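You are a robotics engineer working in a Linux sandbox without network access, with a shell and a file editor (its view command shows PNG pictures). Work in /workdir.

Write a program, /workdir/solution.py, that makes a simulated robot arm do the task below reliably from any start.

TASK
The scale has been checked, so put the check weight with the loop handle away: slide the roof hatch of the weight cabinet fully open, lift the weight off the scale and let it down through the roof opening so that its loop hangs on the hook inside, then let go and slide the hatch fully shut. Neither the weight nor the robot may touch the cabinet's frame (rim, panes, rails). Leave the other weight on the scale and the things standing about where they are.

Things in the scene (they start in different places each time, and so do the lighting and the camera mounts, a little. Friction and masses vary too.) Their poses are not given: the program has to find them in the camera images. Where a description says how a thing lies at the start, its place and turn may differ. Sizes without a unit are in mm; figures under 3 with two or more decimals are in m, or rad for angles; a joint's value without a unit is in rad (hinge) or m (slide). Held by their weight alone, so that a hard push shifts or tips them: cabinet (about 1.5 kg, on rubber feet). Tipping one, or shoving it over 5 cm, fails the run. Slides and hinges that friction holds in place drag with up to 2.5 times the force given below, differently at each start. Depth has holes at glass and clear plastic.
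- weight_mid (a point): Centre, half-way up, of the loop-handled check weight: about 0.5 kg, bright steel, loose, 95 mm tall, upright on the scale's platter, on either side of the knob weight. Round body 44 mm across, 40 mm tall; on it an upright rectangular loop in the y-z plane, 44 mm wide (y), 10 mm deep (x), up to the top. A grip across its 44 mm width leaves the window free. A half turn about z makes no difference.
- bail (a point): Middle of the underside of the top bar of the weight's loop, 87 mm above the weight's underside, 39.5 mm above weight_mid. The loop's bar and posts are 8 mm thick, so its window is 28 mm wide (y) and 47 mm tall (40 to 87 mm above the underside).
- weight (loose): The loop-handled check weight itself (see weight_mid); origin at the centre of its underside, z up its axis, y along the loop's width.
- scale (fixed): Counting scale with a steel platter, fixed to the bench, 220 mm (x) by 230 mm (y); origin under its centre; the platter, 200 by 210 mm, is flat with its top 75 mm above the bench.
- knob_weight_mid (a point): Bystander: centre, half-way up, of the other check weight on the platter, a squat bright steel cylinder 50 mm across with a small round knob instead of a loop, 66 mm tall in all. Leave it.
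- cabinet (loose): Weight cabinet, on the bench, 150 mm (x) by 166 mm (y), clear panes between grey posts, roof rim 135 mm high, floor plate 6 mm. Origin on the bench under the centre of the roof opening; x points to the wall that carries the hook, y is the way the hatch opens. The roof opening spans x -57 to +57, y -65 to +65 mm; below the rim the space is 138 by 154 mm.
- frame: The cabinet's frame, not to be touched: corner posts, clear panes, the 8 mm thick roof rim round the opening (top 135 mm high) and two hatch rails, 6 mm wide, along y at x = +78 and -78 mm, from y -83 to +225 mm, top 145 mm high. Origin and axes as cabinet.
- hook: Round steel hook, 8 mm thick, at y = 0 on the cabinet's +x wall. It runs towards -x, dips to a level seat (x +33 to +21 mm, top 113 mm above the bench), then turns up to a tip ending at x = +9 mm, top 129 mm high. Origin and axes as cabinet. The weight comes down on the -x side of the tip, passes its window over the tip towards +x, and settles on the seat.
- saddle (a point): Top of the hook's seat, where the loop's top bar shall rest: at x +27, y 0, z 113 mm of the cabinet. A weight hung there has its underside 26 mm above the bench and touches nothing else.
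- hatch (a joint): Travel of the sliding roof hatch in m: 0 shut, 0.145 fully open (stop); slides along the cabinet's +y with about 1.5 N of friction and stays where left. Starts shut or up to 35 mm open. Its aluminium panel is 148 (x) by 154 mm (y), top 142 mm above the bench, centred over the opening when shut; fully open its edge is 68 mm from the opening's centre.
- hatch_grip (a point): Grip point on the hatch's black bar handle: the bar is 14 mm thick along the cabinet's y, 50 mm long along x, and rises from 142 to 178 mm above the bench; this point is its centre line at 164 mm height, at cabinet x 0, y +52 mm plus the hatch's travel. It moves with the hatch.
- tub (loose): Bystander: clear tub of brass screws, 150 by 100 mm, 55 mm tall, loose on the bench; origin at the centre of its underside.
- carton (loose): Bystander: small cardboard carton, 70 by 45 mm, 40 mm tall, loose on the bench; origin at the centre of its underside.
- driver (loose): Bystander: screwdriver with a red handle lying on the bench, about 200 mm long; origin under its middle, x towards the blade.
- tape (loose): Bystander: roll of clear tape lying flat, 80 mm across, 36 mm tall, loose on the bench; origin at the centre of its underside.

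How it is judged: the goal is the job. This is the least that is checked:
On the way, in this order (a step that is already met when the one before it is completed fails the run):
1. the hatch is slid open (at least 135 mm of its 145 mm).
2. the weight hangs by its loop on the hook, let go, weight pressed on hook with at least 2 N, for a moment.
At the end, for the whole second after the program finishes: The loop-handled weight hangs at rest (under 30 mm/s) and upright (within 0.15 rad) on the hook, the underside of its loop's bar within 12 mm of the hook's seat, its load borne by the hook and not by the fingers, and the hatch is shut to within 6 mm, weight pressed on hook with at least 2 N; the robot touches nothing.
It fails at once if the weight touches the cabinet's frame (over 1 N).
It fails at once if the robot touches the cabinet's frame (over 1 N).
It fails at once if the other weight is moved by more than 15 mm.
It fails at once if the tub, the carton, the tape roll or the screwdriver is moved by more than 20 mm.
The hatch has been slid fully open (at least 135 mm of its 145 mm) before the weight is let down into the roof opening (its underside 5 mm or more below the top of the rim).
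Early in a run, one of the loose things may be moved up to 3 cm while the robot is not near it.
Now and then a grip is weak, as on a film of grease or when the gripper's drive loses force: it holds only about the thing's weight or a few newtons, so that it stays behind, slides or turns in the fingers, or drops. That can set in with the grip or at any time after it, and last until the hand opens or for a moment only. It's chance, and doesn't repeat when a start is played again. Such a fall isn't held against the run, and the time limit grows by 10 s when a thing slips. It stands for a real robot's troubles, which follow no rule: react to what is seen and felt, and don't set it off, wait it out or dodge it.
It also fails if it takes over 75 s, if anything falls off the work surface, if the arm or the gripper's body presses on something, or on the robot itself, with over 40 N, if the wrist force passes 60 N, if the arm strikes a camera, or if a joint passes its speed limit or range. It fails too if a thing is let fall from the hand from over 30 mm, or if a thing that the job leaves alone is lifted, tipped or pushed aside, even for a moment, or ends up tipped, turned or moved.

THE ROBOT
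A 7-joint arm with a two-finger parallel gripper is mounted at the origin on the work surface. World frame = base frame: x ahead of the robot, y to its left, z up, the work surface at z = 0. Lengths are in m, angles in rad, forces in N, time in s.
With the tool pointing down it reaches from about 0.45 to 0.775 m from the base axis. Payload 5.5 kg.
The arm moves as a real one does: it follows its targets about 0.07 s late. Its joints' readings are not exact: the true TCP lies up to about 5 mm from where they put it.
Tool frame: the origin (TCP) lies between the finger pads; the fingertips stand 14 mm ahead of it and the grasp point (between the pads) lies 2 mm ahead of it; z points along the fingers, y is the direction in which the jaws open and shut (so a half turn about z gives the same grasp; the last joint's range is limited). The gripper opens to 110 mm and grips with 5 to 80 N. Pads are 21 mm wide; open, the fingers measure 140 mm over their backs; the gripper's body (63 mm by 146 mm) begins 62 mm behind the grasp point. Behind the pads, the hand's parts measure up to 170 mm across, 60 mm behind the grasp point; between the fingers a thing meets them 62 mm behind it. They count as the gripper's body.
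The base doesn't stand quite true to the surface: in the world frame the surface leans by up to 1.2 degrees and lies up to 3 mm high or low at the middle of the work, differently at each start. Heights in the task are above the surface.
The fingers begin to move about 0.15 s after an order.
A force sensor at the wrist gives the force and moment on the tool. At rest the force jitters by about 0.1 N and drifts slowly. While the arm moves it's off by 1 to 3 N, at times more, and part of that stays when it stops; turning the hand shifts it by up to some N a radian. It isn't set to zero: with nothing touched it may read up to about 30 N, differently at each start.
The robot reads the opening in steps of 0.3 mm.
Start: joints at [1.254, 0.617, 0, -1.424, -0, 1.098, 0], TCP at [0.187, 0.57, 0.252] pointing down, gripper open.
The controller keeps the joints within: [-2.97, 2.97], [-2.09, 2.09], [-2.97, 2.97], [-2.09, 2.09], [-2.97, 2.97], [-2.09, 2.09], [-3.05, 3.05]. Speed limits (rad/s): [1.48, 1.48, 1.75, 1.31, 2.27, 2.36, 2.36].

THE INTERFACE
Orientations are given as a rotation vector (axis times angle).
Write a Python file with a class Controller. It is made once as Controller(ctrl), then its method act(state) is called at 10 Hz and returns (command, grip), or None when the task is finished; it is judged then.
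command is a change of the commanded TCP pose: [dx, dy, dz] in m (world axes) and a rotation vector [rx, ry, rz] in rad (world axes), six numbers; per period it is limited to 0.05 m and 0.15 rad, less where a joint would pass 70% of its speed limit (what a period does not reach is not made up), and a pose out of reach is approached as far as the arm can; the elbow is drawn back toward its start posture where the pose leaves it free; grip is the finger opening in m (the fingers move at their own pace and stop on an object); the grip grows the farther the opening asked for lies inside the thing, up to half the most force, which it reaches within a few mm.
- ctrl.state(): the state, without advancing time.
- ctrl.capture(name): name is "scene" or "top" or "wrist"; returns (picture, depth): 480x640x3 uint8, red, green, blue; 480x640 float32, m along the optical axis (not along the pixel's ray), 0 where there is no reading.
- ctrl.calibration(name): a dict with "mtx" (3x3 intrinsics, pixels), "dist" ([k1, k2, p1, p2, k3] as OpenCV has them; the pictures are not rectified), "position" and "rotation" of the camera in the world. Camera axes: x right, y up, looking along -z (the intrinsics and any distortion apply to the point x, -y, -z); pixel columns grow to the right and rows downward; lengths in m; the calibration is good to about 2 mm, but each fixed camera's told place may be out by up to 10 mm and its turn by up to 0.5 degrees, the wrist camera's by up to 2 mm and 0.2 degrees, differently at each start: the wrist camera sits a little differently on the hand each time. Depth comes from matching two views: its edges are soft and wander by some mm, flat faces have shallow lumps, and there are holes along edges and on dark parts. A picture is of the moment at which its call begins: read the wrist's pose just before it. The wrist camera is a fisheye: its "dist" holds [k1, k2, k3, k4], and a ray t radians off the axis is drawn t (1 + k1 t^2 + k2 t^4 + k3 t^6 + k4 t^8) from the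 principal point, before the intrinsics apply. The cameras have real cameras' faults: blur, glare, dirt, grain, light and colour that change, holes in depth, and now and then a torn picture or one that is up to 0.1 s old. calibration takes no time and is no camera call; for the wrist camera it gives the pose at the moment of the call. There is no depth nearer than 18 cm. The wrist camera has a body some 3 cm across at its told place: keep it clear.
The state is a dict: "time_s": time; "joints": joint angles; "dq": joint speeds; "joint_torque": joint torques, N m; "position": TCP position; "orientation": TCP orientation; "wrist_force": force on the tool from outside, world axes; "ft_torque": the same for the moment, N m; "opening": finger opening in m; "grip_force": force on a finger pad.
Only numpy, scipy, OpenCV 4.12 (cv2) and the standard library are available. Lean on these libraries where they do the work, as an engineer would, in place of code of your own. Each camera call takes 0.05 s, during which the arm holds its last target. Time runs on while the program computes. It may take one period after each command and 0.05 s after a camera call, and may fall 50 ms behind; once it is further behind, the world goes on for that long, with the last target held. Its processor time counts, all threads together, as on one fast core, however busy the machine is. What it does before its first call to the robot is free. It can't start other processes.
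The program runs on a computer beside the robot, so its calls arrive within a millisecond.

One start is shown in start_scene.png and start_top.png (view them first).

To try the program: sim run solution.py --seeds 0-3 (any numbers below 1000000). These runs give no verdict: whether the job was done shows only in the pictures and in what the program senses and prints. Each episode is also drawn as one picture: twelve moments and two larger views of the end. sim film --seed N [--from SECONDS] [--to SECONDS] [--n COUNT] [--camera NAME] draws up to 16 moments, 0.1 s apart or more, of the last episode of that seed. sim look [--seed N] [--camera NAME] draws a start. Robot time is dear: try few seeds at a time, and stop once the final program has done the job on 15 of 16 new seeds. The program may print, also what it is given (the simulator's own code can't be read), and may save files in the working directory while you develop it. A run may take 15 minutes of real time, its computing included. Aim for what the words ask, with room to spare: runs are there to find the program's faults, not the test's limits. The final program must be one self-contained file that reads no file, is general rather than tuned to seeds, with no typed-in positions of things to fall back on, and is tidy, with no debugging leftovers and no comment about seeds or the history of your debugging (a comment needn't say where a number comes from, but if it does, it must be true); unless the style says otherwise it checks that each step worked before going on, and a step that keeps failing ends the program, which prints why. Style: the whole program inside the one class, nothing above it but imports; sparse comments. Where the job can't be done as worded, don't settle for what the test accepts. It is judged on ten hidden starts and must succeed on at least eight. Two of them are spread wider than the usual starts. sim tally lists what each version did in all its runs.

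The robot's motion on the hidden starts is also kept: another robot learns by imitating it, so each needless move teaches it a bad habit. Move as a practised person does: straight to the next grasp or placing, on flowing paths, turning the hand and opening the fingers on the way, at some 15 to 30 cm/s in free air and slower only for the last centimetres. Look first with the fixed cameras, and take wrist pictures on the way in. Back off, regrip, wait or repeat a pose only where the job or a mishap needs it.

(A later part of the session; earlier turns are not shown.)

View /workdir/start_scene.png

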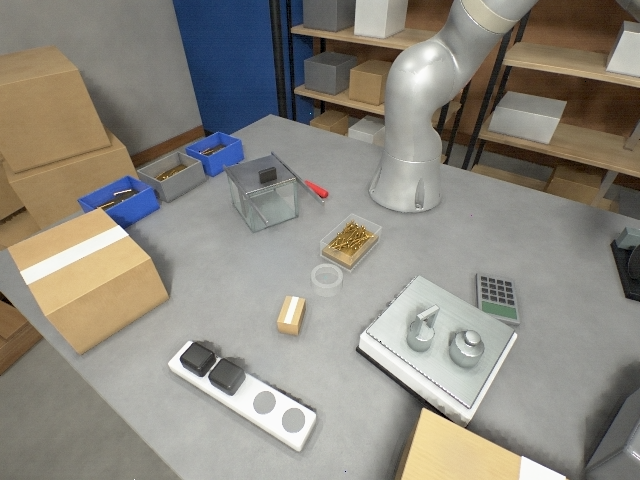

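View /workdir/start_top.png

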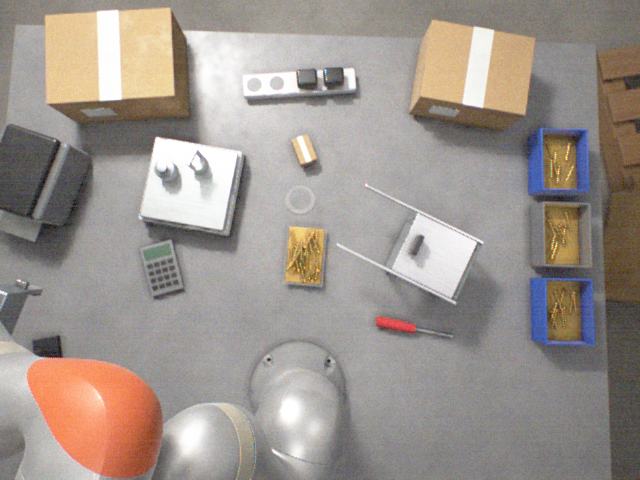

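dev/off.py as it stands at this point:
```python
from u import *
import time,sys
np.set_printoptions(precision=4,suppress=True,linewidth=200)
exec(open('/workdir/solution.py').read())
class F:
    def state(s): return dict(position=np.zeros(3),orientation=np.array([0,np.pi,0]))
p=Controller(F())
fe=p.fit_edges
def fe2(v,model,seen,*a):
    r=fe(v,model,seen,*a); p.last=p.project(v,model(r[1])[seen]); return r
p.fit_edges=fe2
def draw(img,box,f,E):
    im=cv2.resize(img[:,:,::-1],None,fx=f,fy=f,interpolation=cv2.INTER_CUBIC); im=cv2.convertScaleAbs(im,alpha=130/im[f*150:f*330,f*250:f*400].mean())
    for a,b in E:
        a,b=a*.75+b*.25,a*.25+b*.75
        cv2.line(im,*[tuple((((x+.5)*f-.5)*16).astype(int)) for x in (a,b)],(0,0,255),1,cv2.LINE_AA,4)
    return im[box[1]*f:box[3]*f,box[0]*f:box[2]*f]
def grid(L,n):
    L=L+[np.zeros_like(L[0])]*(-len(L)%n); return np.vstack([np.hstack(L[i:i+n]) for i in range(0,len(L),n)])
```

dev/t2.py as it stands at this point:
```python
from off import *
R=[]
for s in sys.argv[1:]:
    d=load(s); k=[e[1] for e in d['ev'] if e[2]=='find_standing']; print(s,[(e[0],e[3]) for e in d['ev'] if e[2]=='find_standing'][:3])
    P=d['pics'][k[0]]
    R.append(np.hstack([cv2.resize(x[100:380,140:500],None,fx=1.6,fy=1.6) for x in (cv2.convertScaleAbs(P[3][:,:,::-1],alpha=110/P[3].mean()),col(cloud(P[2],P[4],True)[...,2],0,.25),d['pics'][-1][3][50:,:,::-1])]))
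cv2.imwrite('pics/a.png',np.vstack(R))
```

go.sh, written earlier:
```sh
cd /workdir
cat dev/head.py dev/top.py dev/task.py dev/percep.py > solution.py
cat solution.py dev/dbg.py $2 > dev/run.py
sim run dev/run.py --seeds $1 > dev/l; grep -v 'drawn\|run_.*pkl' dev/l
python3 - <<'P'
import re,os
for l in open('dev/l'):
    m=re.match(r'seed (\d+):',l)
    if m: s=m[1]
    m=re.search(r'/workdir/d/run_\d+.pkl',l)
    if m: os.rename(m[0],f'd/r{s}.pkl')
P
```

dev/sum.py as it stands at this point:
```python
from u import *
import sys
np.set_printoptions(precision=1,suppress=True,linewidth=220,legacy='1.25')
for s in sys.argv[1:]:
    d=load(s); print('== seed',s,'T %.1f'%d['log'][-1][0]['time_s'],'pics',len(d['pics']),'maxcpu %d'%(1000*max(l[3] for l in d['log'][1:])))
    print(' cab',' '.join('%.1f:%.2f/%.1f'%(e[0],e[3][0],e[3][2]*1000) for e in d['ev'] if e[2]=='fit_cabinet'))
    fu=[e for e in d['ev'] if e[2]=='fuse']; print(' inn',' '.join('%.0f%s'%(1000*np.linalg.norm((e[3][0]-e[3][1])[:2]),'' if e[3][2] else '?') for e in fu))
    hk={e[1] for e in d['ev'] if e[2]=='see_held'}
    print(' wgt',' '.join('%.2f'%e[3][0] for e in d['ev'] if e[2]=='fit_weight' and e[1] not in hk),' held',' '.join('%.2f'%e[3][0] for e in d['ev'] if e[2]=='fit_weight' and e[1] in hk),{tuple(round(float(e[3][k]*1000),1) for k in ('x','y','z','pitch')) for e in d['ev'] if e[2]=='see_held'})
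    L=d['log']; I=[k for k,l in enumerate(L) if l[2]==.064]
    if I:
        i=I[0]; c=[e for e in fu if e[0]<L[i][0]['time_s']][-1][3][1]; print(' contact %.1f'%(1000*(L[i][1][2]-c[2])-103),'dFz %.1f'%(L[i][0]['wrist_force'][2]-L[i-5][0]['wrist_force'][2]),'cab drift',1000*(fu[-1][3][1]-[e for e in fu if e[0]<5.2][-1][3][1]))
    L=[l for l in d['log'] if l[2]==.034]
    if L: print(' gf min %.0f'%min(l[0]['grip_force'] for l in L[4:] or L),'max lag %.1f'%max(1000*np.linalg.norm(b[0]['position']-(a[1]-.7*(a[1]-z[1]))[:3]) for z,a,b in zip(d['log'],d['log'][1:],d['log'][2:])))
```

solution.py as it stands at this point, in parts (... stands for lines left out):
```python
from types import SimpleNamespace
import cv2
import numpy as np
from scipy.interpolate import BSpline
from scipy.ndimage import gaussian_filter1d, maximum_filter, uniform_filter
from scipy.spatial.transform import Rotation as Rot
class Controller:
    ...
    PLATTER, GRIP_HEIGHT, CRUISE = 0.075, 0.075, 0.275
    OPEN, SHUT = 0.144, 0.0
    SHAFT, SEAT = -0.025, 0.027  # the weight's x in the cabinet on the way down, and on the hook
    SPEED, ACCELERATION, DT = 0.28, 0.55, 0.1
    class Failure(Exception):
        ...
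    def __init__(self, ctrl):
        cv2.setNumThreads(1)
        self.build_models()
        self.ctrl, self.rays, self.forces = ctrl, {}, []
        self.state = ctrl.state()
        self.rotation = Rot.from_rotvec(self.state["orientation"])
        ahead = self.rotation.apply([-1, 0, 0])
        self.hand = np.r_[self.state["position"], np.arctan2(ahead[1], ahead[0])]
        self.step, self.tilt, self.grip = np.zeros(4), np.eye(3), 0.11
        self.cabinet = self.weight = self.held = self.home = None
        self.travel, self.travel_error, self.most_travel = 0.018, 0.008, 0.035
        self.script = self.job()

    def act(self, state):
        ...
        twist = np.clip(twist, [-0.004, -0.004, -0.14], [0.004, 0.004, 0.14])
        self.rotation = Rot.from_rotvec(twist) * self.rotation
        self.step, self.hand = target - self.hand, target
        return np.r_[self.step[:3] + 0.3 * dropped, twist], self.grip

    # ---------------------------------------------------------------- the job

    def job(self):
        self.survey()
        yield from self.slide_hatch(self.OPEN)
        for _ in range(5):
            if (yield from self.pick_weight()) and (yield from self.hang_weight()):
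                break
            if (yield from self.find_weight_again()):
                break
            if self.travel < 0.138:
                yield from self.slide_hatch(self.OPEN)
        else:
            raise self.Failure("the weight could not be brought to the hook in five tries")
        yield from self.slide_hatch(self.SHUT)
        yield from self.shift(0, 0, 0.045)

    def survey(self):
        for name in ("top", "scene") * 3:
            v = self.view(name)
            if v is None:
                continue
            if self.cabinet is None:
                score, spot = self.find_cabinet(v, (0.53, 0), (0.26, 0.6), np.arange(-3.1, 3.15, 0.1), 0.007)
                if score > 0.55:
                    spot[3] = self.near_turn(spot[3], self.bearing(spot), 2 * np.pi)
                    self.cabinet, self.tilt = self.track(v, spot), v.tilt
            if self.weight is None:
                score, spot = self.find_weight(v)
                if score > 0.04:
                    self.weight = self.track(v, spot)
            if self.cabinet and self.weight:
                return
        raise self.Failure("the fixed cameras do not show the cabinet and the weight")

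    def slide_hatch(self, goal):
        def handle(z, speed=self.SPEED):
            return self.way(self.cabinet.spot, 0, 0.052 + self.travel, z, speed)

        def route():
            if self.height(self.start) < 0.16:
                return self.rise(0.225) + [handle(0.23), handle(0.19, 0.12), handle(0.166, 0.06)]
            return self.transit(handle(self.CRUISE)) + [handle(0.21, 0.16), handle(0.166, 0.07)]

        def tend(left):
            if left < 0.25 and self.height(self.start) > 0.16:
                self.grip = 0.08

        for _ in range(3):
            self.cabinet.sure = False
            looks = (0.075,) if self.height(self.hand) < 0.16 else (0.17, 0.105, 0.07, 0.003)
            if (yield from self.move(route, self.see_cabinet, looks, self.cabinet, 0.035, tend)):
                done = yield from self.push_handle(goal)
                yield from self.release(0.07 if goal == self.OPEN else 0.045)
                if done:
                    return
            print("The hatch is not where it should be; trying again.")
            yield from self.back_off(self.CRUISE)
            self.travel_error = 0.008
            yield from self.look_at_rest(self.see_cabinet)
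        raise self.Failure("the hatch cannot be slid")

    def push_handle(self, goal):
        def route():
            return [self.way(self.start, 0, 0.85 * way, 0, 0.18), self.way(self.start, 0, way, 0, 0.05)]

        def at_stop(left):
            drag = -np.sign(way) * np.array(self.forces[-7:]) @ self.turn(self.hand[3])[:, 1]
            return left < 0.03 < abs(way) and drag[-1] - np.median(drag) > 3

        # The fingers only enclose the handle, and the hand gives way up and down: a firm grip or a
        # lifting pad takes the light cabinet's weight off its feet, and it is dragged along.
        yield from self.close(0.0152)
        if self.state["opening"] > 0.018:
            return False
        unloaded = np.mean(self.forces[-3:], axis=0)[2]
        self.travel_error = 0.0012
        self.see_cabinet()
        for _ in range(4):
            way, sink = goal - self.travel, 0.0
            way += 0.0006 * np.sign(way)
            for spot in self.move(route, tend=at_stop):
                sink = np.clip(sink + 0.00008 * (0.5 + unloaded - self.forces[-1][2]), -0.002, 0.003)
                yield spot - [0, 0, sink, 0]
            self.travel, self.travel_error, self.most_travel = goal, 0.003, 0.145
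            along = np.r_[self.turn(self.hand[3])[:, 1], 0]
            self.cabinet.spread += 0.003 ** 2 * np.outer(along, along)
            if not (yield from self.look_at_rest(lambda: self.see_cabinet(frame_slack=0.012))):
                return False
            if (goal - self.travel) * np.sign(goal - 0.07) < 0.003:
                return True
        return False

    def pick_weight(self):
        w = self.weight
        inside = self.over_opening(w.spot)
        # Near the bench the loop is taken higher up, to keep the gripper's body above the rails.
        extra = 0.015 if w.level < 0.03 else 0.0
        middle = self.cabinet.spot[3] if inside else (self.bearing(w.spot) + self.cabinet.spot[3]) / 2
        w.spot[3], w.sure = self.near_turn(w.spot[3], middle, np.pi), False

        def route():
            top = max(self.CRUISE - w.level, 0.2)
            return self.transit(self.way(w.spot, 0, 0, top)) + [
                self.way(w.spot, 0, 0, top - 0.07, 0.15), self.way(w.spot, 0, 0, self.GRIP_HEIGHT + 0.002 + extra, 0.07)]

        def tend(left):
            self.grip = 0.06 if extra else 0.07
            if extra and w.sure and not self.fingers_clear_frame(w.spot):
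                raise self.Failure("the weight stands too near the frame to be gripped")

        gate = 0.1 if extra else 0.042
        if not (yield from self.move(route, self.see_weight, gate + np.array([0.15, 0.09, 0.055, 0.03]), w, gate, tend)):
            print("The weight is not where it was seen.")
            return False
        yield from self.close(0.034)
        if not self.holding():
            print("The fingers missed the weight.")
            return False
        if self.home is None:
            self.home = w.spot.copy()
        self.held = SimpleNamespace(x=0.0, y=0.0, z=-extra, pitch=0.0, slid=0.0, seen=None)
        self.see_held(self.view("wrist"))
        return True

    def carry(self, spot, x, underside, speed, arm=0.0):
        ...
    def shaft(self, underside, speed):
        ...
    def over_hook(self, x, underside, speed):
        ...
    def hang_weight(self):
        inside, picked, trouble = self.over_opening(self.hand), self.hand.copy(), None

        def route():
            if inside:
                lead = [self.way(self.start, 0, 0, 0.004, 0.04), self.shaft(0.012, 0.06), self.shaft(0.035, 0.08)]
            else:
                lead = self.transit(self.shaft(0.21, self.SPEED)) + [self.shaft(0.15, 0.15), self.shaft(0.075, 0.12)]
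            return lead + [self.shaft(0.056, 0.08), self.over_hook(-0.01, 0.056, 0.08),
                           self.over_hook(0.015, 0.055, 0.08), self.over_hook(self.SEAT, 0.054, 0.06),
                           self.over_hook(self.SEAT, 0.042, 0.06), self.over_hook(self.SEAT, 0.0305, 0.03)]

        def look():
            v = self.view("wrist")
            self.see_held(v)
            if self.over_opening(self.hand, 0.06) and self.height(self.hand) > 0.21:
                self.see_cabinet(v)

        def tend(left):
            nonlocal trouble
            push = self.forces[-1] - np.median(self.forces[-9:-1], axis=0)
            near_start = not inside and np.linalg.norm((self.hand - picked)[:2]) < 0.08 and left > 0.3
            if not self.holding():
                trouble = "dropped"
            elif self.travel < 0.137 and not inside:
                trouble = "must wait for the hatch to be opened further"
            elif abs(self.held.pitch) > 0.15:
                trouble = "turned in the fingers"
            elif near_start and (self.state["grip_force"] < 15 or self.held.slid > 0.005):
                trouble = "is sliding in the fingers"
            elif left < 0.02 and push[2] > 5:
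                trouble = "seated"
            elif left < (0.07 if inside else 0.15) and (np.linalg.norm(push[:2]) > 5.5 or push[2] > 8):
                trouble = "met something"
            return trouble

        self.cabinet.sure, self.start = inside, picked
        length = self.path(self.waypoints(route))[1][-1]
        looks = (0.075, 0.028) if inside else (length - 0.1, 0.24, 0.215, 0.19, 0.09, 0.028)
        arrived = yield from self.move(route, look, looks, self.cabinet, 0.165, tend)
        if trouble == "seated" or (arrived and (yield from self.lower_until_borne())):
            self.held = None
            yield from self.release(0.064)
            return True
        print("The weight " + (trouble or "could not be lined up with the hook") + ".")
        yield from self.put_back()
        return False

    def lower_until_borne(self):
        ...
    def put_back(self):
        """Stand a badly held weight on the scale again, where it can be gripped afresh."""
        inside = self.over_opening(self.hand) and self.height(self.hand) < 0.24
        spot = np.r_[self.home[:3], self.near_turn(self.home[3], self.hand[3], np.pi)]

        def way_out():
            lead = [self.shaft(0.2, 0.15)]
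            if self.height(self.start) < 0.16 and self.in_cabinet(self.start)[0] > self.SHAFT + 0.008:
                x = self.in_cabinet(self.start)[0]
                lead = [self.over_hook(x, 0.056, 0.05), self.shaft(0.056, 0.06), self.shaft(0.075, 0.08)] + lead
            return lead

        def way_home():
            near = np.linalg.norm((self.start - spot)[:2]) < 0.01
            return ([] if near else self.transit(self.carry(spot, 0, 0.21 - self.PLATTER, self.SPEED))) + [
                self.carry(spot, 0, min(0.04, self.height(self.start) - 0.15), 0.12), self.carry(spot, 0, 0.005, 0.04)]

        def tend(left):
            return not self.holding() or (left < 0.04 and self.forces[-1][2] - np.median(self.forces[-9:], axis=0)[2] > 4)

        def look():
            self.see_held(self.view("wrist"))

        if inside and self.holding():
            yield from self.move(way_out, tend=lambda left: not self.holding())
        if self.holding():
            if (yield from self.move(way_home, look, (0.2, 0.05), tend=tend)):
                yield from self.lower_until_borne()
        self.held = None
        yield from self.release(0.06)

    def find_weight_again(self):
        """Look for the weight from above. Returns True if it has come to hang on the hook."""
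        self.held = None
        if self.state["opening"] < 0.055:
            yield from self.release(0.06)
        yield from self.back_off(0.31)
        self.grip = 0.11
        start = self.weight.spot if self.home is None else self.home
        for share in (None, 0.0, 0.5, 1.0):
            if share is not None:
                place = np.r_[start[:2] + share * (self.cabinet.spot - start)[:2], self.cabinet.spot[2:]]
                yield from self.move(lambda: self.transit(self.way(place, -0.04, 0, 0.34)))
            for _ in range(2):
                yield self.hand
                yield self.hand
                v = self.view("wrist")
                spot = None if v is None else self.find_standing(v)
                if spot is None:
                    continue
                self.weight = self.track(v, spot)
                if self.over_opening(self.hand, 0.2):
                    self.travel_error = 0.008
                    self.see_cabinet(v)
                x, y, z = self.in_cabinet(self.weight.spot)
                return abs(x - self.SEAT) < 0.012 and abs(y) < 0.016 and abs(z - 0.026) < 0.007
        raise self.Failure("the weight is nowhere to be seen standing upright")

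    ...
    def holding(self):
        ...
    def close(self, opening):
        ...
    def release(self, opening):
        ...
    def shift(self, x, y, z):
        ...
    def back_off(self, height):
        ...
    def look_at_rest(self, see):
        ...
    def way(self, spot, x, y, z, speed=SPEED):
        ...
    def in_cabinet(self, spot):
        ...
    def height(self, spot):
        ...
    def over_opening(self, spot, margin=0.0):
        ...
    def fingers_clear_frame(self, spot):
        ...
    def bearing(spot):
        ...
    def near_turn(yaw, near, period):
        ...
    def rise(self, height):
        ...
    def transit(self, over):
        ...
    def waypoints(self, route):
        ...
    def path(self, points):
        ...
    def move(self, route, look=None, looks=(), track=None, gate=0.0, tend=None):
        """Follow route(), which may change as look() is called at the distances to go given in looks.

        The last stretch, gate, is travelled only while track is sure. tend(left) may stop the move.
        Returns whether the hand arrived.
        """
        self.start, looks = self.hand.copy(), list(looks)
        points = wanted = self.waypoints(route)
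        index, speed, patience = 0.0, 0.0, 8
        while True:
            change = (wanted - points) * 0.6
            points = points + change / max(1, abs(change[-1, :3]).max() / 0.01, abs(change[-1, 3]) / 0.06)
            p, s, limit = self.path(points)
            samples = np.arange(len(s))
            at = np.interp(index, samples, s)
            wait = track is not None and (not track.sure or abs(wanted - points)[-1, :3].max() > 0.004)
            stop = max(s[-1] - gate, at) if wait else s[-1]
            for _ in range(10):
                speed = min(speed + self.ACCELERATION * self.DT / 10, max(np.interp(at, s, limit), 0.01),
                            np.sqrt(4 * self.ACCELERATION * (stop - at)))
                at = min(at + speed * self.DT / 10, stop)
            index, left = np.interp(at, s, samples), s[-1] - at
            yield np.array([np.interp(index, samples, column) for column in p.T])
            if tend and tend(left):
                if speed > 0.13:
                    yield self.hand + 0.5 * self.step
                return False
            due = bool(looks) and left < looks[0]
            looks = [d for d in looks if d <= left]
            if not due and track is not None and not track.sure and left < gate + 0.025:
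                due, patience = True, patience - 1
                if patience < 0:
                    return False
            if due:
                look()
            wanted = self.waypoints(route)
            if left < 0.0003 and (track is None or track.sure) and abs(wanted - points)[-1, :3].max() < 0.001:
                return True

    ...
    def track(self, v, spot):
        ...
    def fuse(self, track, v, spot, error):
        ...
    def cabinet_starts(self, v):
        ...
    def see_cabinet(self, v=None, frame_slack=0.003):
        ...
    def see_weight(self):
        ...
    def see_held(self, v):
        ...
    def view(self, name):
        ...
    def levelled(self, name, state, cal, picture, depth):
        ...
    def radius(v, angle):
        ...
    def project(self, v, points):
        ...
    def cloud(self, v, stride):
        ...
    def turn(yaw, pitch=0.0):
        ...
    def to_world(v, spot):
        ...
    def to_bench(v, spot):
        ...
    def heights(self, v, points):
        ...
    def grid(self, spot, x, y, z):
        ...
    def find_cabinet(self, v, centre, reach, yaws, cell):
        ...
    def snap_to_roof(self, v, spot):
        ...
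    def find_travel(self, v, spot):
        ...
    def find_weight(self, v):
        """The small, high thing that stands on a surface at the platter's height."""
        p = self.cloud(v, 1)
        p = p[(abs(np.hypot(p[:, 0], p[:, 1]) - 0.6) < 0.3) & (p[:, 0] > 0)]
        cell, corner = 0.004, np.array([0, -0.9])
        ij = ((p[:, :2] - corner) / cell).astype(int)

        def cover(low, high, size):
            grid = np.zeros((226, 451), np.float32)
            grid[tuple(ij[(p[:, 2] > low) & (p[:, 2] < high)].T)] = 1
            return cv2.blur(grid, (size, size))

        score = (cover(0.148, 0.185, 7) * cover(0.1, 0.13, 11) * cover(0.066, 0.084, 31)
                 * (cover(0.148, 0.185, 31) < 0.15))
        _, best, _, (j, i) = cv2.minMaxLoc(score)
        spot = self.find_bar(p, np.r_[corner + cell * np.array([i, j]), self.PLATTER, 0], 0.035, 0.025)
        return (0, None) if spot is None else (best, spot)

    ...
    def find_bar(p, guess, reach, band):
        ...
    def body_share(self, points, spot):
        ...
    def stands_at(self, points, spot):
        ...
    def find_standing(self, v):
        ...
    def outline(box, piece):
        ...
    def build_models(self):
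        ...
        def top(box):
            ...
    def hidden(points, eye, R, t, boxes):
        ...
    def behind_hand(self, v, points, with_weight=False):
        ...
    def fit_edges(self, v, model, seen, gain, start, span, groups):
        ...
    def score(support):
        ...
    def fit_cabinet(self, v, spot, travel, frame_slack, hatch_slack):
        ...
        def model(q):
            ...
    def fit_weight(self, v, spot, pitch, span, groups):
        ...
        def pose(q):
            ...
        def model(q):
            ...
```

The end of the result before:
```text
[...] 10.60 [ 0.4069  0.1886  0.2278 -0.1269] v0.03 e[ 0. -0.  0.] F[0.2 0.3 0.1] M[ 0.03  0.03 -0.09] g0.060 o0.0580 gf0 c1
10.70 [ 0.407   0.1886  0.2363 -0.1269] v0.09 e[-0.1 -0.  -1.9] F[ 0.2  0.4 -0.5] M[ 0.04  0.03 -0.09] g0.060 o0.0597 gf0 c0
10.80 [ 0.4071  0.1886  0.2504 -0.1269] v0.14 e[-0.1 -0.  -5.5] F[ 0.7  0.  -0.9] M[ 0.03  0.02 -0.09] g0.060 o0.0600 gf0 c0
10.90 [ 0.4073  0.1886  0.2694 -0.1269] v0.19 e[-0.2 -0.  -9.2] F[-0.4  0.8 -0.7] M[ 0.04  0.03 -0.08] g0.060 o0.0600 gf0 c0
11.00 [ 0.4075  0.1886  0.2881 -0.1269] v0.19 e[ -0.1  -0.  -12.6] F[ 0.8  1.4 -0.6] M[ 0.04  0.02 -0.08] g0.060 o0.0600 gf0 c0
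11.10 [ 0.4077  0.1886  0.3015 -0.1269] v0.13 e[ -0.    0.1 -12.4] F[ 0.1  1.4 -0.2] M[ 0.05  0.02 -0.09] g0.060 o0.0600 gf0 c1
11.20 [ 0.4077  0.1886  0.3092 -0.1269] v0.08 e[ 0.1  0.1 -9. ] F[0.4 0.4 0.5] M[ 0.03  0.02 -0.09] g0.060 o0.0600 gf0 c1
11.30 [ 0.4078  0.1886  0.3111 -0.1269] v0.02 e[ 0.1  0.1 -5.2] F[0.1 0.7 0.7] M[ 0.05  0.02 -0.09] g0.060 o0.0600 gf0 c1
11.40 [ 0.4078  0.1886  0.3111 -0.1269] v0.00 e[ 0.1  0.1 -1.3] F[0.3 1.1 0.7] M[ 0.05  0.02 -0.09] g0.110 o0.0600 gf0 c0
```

```bash
cd /workdir; python3 - <<'E'
s=open('dev/task.py').read()
def rep(a,b):
    global s
    assert a in s,a
    s=s.replace(a,b)
a=s.index("    def job"); b=s.index("    def slide_hatch")
s=s[:a]+'''    def job(self):
        self.survey()
        yield from self.slide_hatch(self.OPEN)
        gripped = yield from self.pick_weight()
        for _ in range(5):
            if gripped and (yield from self.hang_weight()):
                break
            if gripped and (yield from self.put_back()):
                gripped = yield from self.regrip()
                continue
            if (yield from self.find_weight_again()):
                break
            if self.travel < 0.138:
                yield from self.slide_hatch(self.OPEN)
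            gripped = yield from self.pick_weight()
        else:
            raise self.Failure("the weight could not be brought to the hook in five tries")
        yield from self.slide_hatch(self.SHUT)
        yield from self.shift(0, 0, 0.045)

    def survey(self):
        cabinet_score, weight_score = 0.45, 0.03
        for name in ("top", "scene") * 2:
            v = self.view(name)
            if v is None:
                continue
            if cabinet_score < 0.65:
                score, spot = self.find_cabinet(v, (0.53, 0), (0.28, 0.6), np.arange(-3.1, 3.15, 0.1), 0.007)
                if score > cabinet_score:
                    spot[3] = self.near_turn(spot[3], self.bearing(spot), 2 * np.pi)
                    cabinet_score, self.cabinet, self.tilt = score, self.track(v, spot), v.tilt
            if weight_score < 0.06:
                score, spot = self.find_weight(v)
                if score > weight_score:
                    weight_score, self.weight = score, self.track(v, spot)
            if cabinet_score >= 0.65 and weight_score >= 0.06:
                break
        if self.cabinet is None or self.weight is None:
            raise self.Failure("the fixed cameras do not show the cabinet and the weight")

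'''+s[b:]
rep("""            if not (yield from self.look_at_rest(lambda: self.see_cabinet(frame_slack=0.012))):
                return False
            if (goal - self.travel) * np.sign(goal - 0.07) < 0.0035:
                return True
""","""            for _ in range(2):
                if not (yield from self.look_at_rest(lambda: self.see_cabinet(frame_slack=0.012))):
                    return False
                if (goal - self.travel) * np.sign(goal - 0.07) < 0.0035:
                    return True
""")
rep("""            return False
        yield from self.close(0.034)
""","""            return False
        if self.home is None:
            self.home = w.spot.copy()
        return (yield from self.grip_weight(extra))

    def regrip(self):
        spot = np.r_[self.home[:3], self.hand[3]]
        yield from self.move(lambda: [self.way(spot, 0, 0, self.GRIP_HEIGHT + 0.002, 0.07)])
        return (yield from self.grip_weight(0.0))

    def grip_weight(self, extra):
        yield from self.close(0.034)
""")
rep("""        if self.home is None:
            self.home = w.spot.copy()
        self.held =""","        self.held =")
rep("""        yield from self.put_back()
        return False
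""","        return False\n")
rep('''gripped afresh."""''','''gripped afresh.

        Returns True if it was set down squarely and may be taken again at once.
        """''')
rep("""        if self.holding():
            if (yield from self.move(way_home, look, (0.2, 0.05), tend=tend)):
                yield from self.lower_until_borne()
        self.held = None
        yield from self.release(0.06)
""","""        arrived = self.holding() and (yield from self.move(way_home, look, (0.2, 0.05), tend=tend))
        if arrived:
            yield from self.lower_until_borne()
        square = arrived and self.holding() and abs(self.held.pitch) < 0.1 and self.travel >= 0.138
        self.held = None
        yield from self.release(0.06)
        return square
""")
rep("""        self.held = None
        if self.state["opening"] < 0.055:""","""        if self.state["opening"] < 0.055:""")
rep("0.75 * ds","0.7 * ds"); rep("abs(change[-1, 3]) / 0.06","abs(change[-1, 3]) / 0.04")
open('dev/task.py','w').write(s)
s=open('dev/percep.py').read()
rep("(cover(0.148, 0.185, 31) < 0.15)","(cover(0.148, 0.3, 27) < 0.18)")
open('dev/percep.py','w').write(s)
s=open('dev/sum.py').read()
rep("'cab drift'","'dF',(L[i+1][0]['wrist_force']-L[i-6][0]['wrist_force']),'cab drift'")
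s+="""    print(' survey',[round(float(e[3][0]),2) for e in d['ev'] if e[2].startswith('find') and e[0]==0])
"""
open('dev/sum.py','w').write(s)
E
cat dev/head.py dev/top.py dev/task.py dev/percep.py > solution.py
cat > dev/t2.py <<'E'
from off import *
for s in range(8):
    d=pickle.load(open(f'd/s{s}.pkl','rb'))
    for n in ('top','scene'):
        cal,im,dep=d[n][1]; v=p.levelled(n,d['st'],cal,im,dep); a=p.find_cabinet(v,(0.53,0),(.28,.6),np.arange(-3.1,3.15,.1),.007); b=p.find_weight(v)
        c=p.find_cabinet(v,(0.53,0),(.28,.6),a[1][3]+np.arange(.6,5.7,.1),.007)
        uv=p.project(v,b[1][:3]+[0,0,.07]).astype(int); v.depth=dep.copy(); cv2.circle(v.depth,tuple(map(int,uv)),16 if n=='top' else 26,0,-1)
        print(s,n,'%.2f other %.2f'%(a[0],c[0]),'w %.3f other %.3f'%(b[0],p.find_weight(v)[0]))
E
python3 dev/t2.py; bash dev/go.sh 12-19; python3 dev/sum.py 12 13 14 15 16 17 18 19
```

```text
0 top 0.78 other 0.61 w 0.099 other 0.002
0 scene 0.71 other 0.50 w 0.258 other 0.013
1 top 0.76 other 0.64 w 0.100 other 0.004
1 scene 0.76 other 0.62 w 0.265 other 0.002
2 top 0.79 other 0.66 w 0.128 other 0.002
2 scene 0.63 other 0.56 w 0.342 other 0.003
3 top 0.78 other 0.65 w 0.152 other 0.003
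3 scene 0.70 other 0.55 w 0.307 other 0.005
4 top 0.81 other 0.63 w 0.039 other 0.004
4 scene 0.77 other 0.52 w 0.158 other 0.016
5 top 0.78 other 0.65 w 0.100 other 0.002
5 scene 0.78 other 0.60 w 0.164 other 0.004
6 top 0.75 other 0.66 w 0.139 other 0.001
6 scene 0.71 other 0.59 w 0.294 other 0.012
7 top 0.77 other 0.63 w 0.155 other 0.003
7 scene 0.70 other 0.48 w 0.188 other 0.000
seed 12: ran (22.9 s)
  peaks (forces smoothed over 0.04 s; joint_speed as a share of its limit): {'wrist_N': 24.68, 'joint_speed': 0.53}
  printed:
seed 13: ran (22.55 s)
  peaks (forces smoothed over 0.04 s; joint_speed as a share of its limit): {'wrist_N': 9.25, 'joint_speed': 0.45}
  printed:
seed 14: ran (23.45 s)
  peaks (forces smoothed over 0.04 s; joint_speed as a share of its limit): {'wrist_N': 10.0, 'joint_speed': 0.42}
  printed:
seed 15: ran (22.3 s)
  peaks (forces smoothed over 0.04 s; joint_speed as a share of its limit): {'wrist_N': 8.74, 'joint_speed': 0.52}
  printed:
seed 16: ran (22.55 s)
  peaks (forces smoothed over 0.04 s; joint_speed as a share of its limit): {'wrist_N': 17.29, 'joint_speed': 0.5}
  printed:
seed 17: ran (22.85 s)
  peaks (forces smoothed over 0.04 s; joint_speed as a share of its limit): {'wrist_N': 8.34, 'joint_speed': 0.37}
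  printed:
seed 18: ran (21.85 s)
  peaks (forces smoothed over 0.04 s; joint_speed as a share of its limit): {'wrist_N': 17.75, 'joint_speed': 0.51}
  printed:
seed 19: ran (23.15 s)
  peaks (forces smoothed over 0.04 s; joint_speed as a share of its limit): {'wrist_N': 9.59, 'joint_speed': 0.51}
  printed:
8 run
== seed 12 T 21.5 pics 26 maxcpu 161
 cab 2.8:0.47/31.9 3.0:0.65/32.6 3.4:0.79/32.4 4.0:0.77/32.5 4.6:0.77/32.3 5.8:0.72/128.9 5.8:0.75/128.8 6.2:0.71/144.7 13.0:0.67/142.0 13.2:0.77/142.9 13.4:0.74/143.5 17.9:0.41/141.5 19.3:0.80/140.3 20.6:0.79/2.7
 inn 1? 0 0 0 0 0? 0 0 0? 1 0 0 1 1 0 19 1 0
 wgt 0.27 0.38 0.44 0.50  held 0.47 0.56 0.63 0.65 0.61 0.48 0.37 {(-1.2, 0.7, -0.0, 0.0)}
 contact -0.8 dFz 21.8 dF [-2.4  2.7 29.4] cab drift [  0.6   9.5  -0.2 -41.5]
 gf min 39 max lag 26.7
 survey [0.78, 0.06, 0.25]
== seed 13 T 21.1 pics 23 maxcpu 162
 cab 3.0:0.61/4.2 3.4:0.70/5.5 3.6:0.77/3.6 4.3:0.79/3.1 4.8:0.67/2.9 6.2:0.64/144.3 12.7:0.46/144.9 12.9:0.57/144.3 13.2:0.65/144.2 17.6:0.61/143.9 18.9:0.64/144.2 20.3:0.52/-0.6
 inn 4? 0 0 0 0 0 0? 1 0 0 1 0 0 5 1 0
 wgt 0.44 0.43 0.52 0.56  held 0.59 0.63 0.49 0.49 0.49 0.43 0.37 0.43 0.39 {(0.5, -0.5, -0.0, 0.0)}
 contact -0.5 dFz 4.8 dF [-2.3  1.  12.8] cab drift [-0.6 -0.1  0.  -0.5]
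 gf min 40 max lag 2.2
 survey [0.78, 0.14]
== seed 14 T 22.1 pics 23 maxcpu 163
 cab 3.5:0.61/25.6 3.7:0.62/22.2 4.0:0.69/22.4 4.6:0.73/23.2 5.2:0.61/18.0 6.5:0.57/145.3 13.7:0.49/145.2 13.8:0.64/145.3 14.1:0.70/145.7 18.5:0.45/145.9 19.9:0.52/145.2 21.2:0.59/0.9
 inn 1? 3 0 1 2 1 1? 1 0 0 2 1 0 4 1 0
 wgt 0.29 0.38 0.48 0.49  held 0.32 0.37 0.44 0.38 0.38 0.31 0.14 0.20 {(0.0, 0.0, -0.0, 0.0)}
 contact 0.3 dFz 10.9 dF [-2.9  1.4 15.8] cab drift [-0.4  2.2 -0.5 -0.2]
 gf min 40 max lag 1.7
 survey [0.83, 0.1]
== seed 15 T 20.9 pics 24 maxcpu 163
 cab 3.0:0.38/8.1 3.3:0.49/8.4 3.6:0.71/8.2 3.8:0.59/7.9 4.2:0.76/6.9 4.9:0.75/11.4 6.2:0.66/142.7 12.6:0.51/142.1 12.8:0.57/142.1 13.0:0.58/141.9 17.4:0.44/143.3 18.7:0.64/142.8 20.1:0.66/-0.8
 inn 0? 0 0? 2 1 2 0 1? 1 0 0 2 0 0 4 0 0
 wgt 0.32 0.51 0.54 0.53  held 0.39 0.52 0.50 0.54 0.59 0.37 0.34 {(0.7, 2.3, -0.0, 0.0)}
 contact 0.7 dFz 5.3 dF [-0.7  1.  10.1] cab drift [-1.5  2.3 -0.5 -1.3]
 gf min 40 max lag 1.9
 survey [0.78, 0.18]
== seed 16 T 21.1 pics 23 maxcpu 161
 cab 3.1:0.48/5.3 3.5:0.66/4.9 3.8:0.79/5.1 4.4:0.79/5.6 5.0:0.69/5.5 6.4:0.65/144.3 12.8:0.50/143.7 13.0:0.64/143.7 13.2:0.68/144.1 17.6:0.46/142.8 18.9:0.71/144.4 20.3:0.75/-0.0
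 inn 1? 0 0 0 0 1 0? 0 0 2 0 0 4 1 0
 wgt 0.18 0.46 0.43 0.48  held 0.50 0.56 0.66 0.62 0.64 0.50 0.50 {(1.8, 0.9, -0.0, 0.0)}
 contact -0.3 dFz 16.4 dF [-4.8  2.4 22.7] cab drift [-0.6  0.3  0.  -0.8]
 gf min 40 max lag 2.2
 survey [0.79, 0.11]
== seed 17 T 21.4 pics 23 maxcpu 168
 cab 3.1:0.55/22.6 3.4:0.71/22.8 3.8:0.83/21.3 4.3:0.80/21.7 5.0:0.76/21.6 6.2:0.63/144.5 13.2:0.60/142.7 13.4:0.64/143.7 13.7:0.75/145.5 17.9:0.57/144.2 19.2:0.60/144.5 20.6:0.64/2.1
 inn 2? 2 0 0 0 1 1? 1 0 0 1 1 0 5 1 0
 wgt 0.33 0.41 0.54 0.59  held 0.50 0.64 0.59 0.64 0.68 0.60 0.62 {(-0.9, 1.1, -0.0, 0.0)}
 contact 1.3 dFz 4.2 dF [ 5.3 -2.2  4.4] cab drift [-0.5  0.3  0.1 -1.6]
 gf min 40 max lag 1.9
 survey [0.72, 0.11]
== seed 18 T 20.4 pics 23 maxcpu 161
 cab 3.0:0.63/24.9 3.4:0.74/23.2 3.6:0.74/23.3 4.2:0.77/23.9 4.8:0.71/23.7 6.1:0.57/144.1 11.9:0.56/143.4 12.1:0.66/142.9 12.3:0.51/143.0 16.9:0.47/146.4 18.2:0.61/143.7 19.6:0.52/-0.8
 inn 3? 0 0 0 0 1 0? 1 0 0 15 0 0 3 1 0
 wgt 0.46 0.37 0.48 0.48  held 0.50 0.57 0.64 0.68 0.70 0.67 0.60 {(-0.0, 0.3, -0.0, 0.0)}
 contact -0.7 dFz 17.4 dF [-4.1  1.3 23.5] cab drift [-0.3  1.5 -0.  -0.7]
 gf min 40 max lag 1.4
 survey [0.78, 0.11]
== seed 19 T 21.8 pics 23 maxcpu 149
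 cab 3.4:0.65/17.7 3.6:0.78/16.2 4.0:0.87/15.4 4.5:0.84/15.7 5.2:0.73/16.6 6.4:0.67/144.5 13.2:0.46/143.1 13.5:0.59/143.1 13.8:0.56/143.8 18.2:0.55/144.9 19.6:0.72/144.9 20.9:0.74/0.7
 inn 1? 0 0 0 0 1 1? 0 0 0 2 1 0 4 1 0
 wgt 0.44 0.39 0.43 0.50  held 0.40 0.48 0.60 0.60 0.58 0.43 0.36 {(0.5, 1.5, -0.0, 0.0)}
 contact 0.1 dFz 8.3 dF [-3.   1.9 15. ] cab drift [-0.6  0.2 -0.1 -1.1]
 gf min 40 max lag 1.4
 survey [0.83, 0.11]
```

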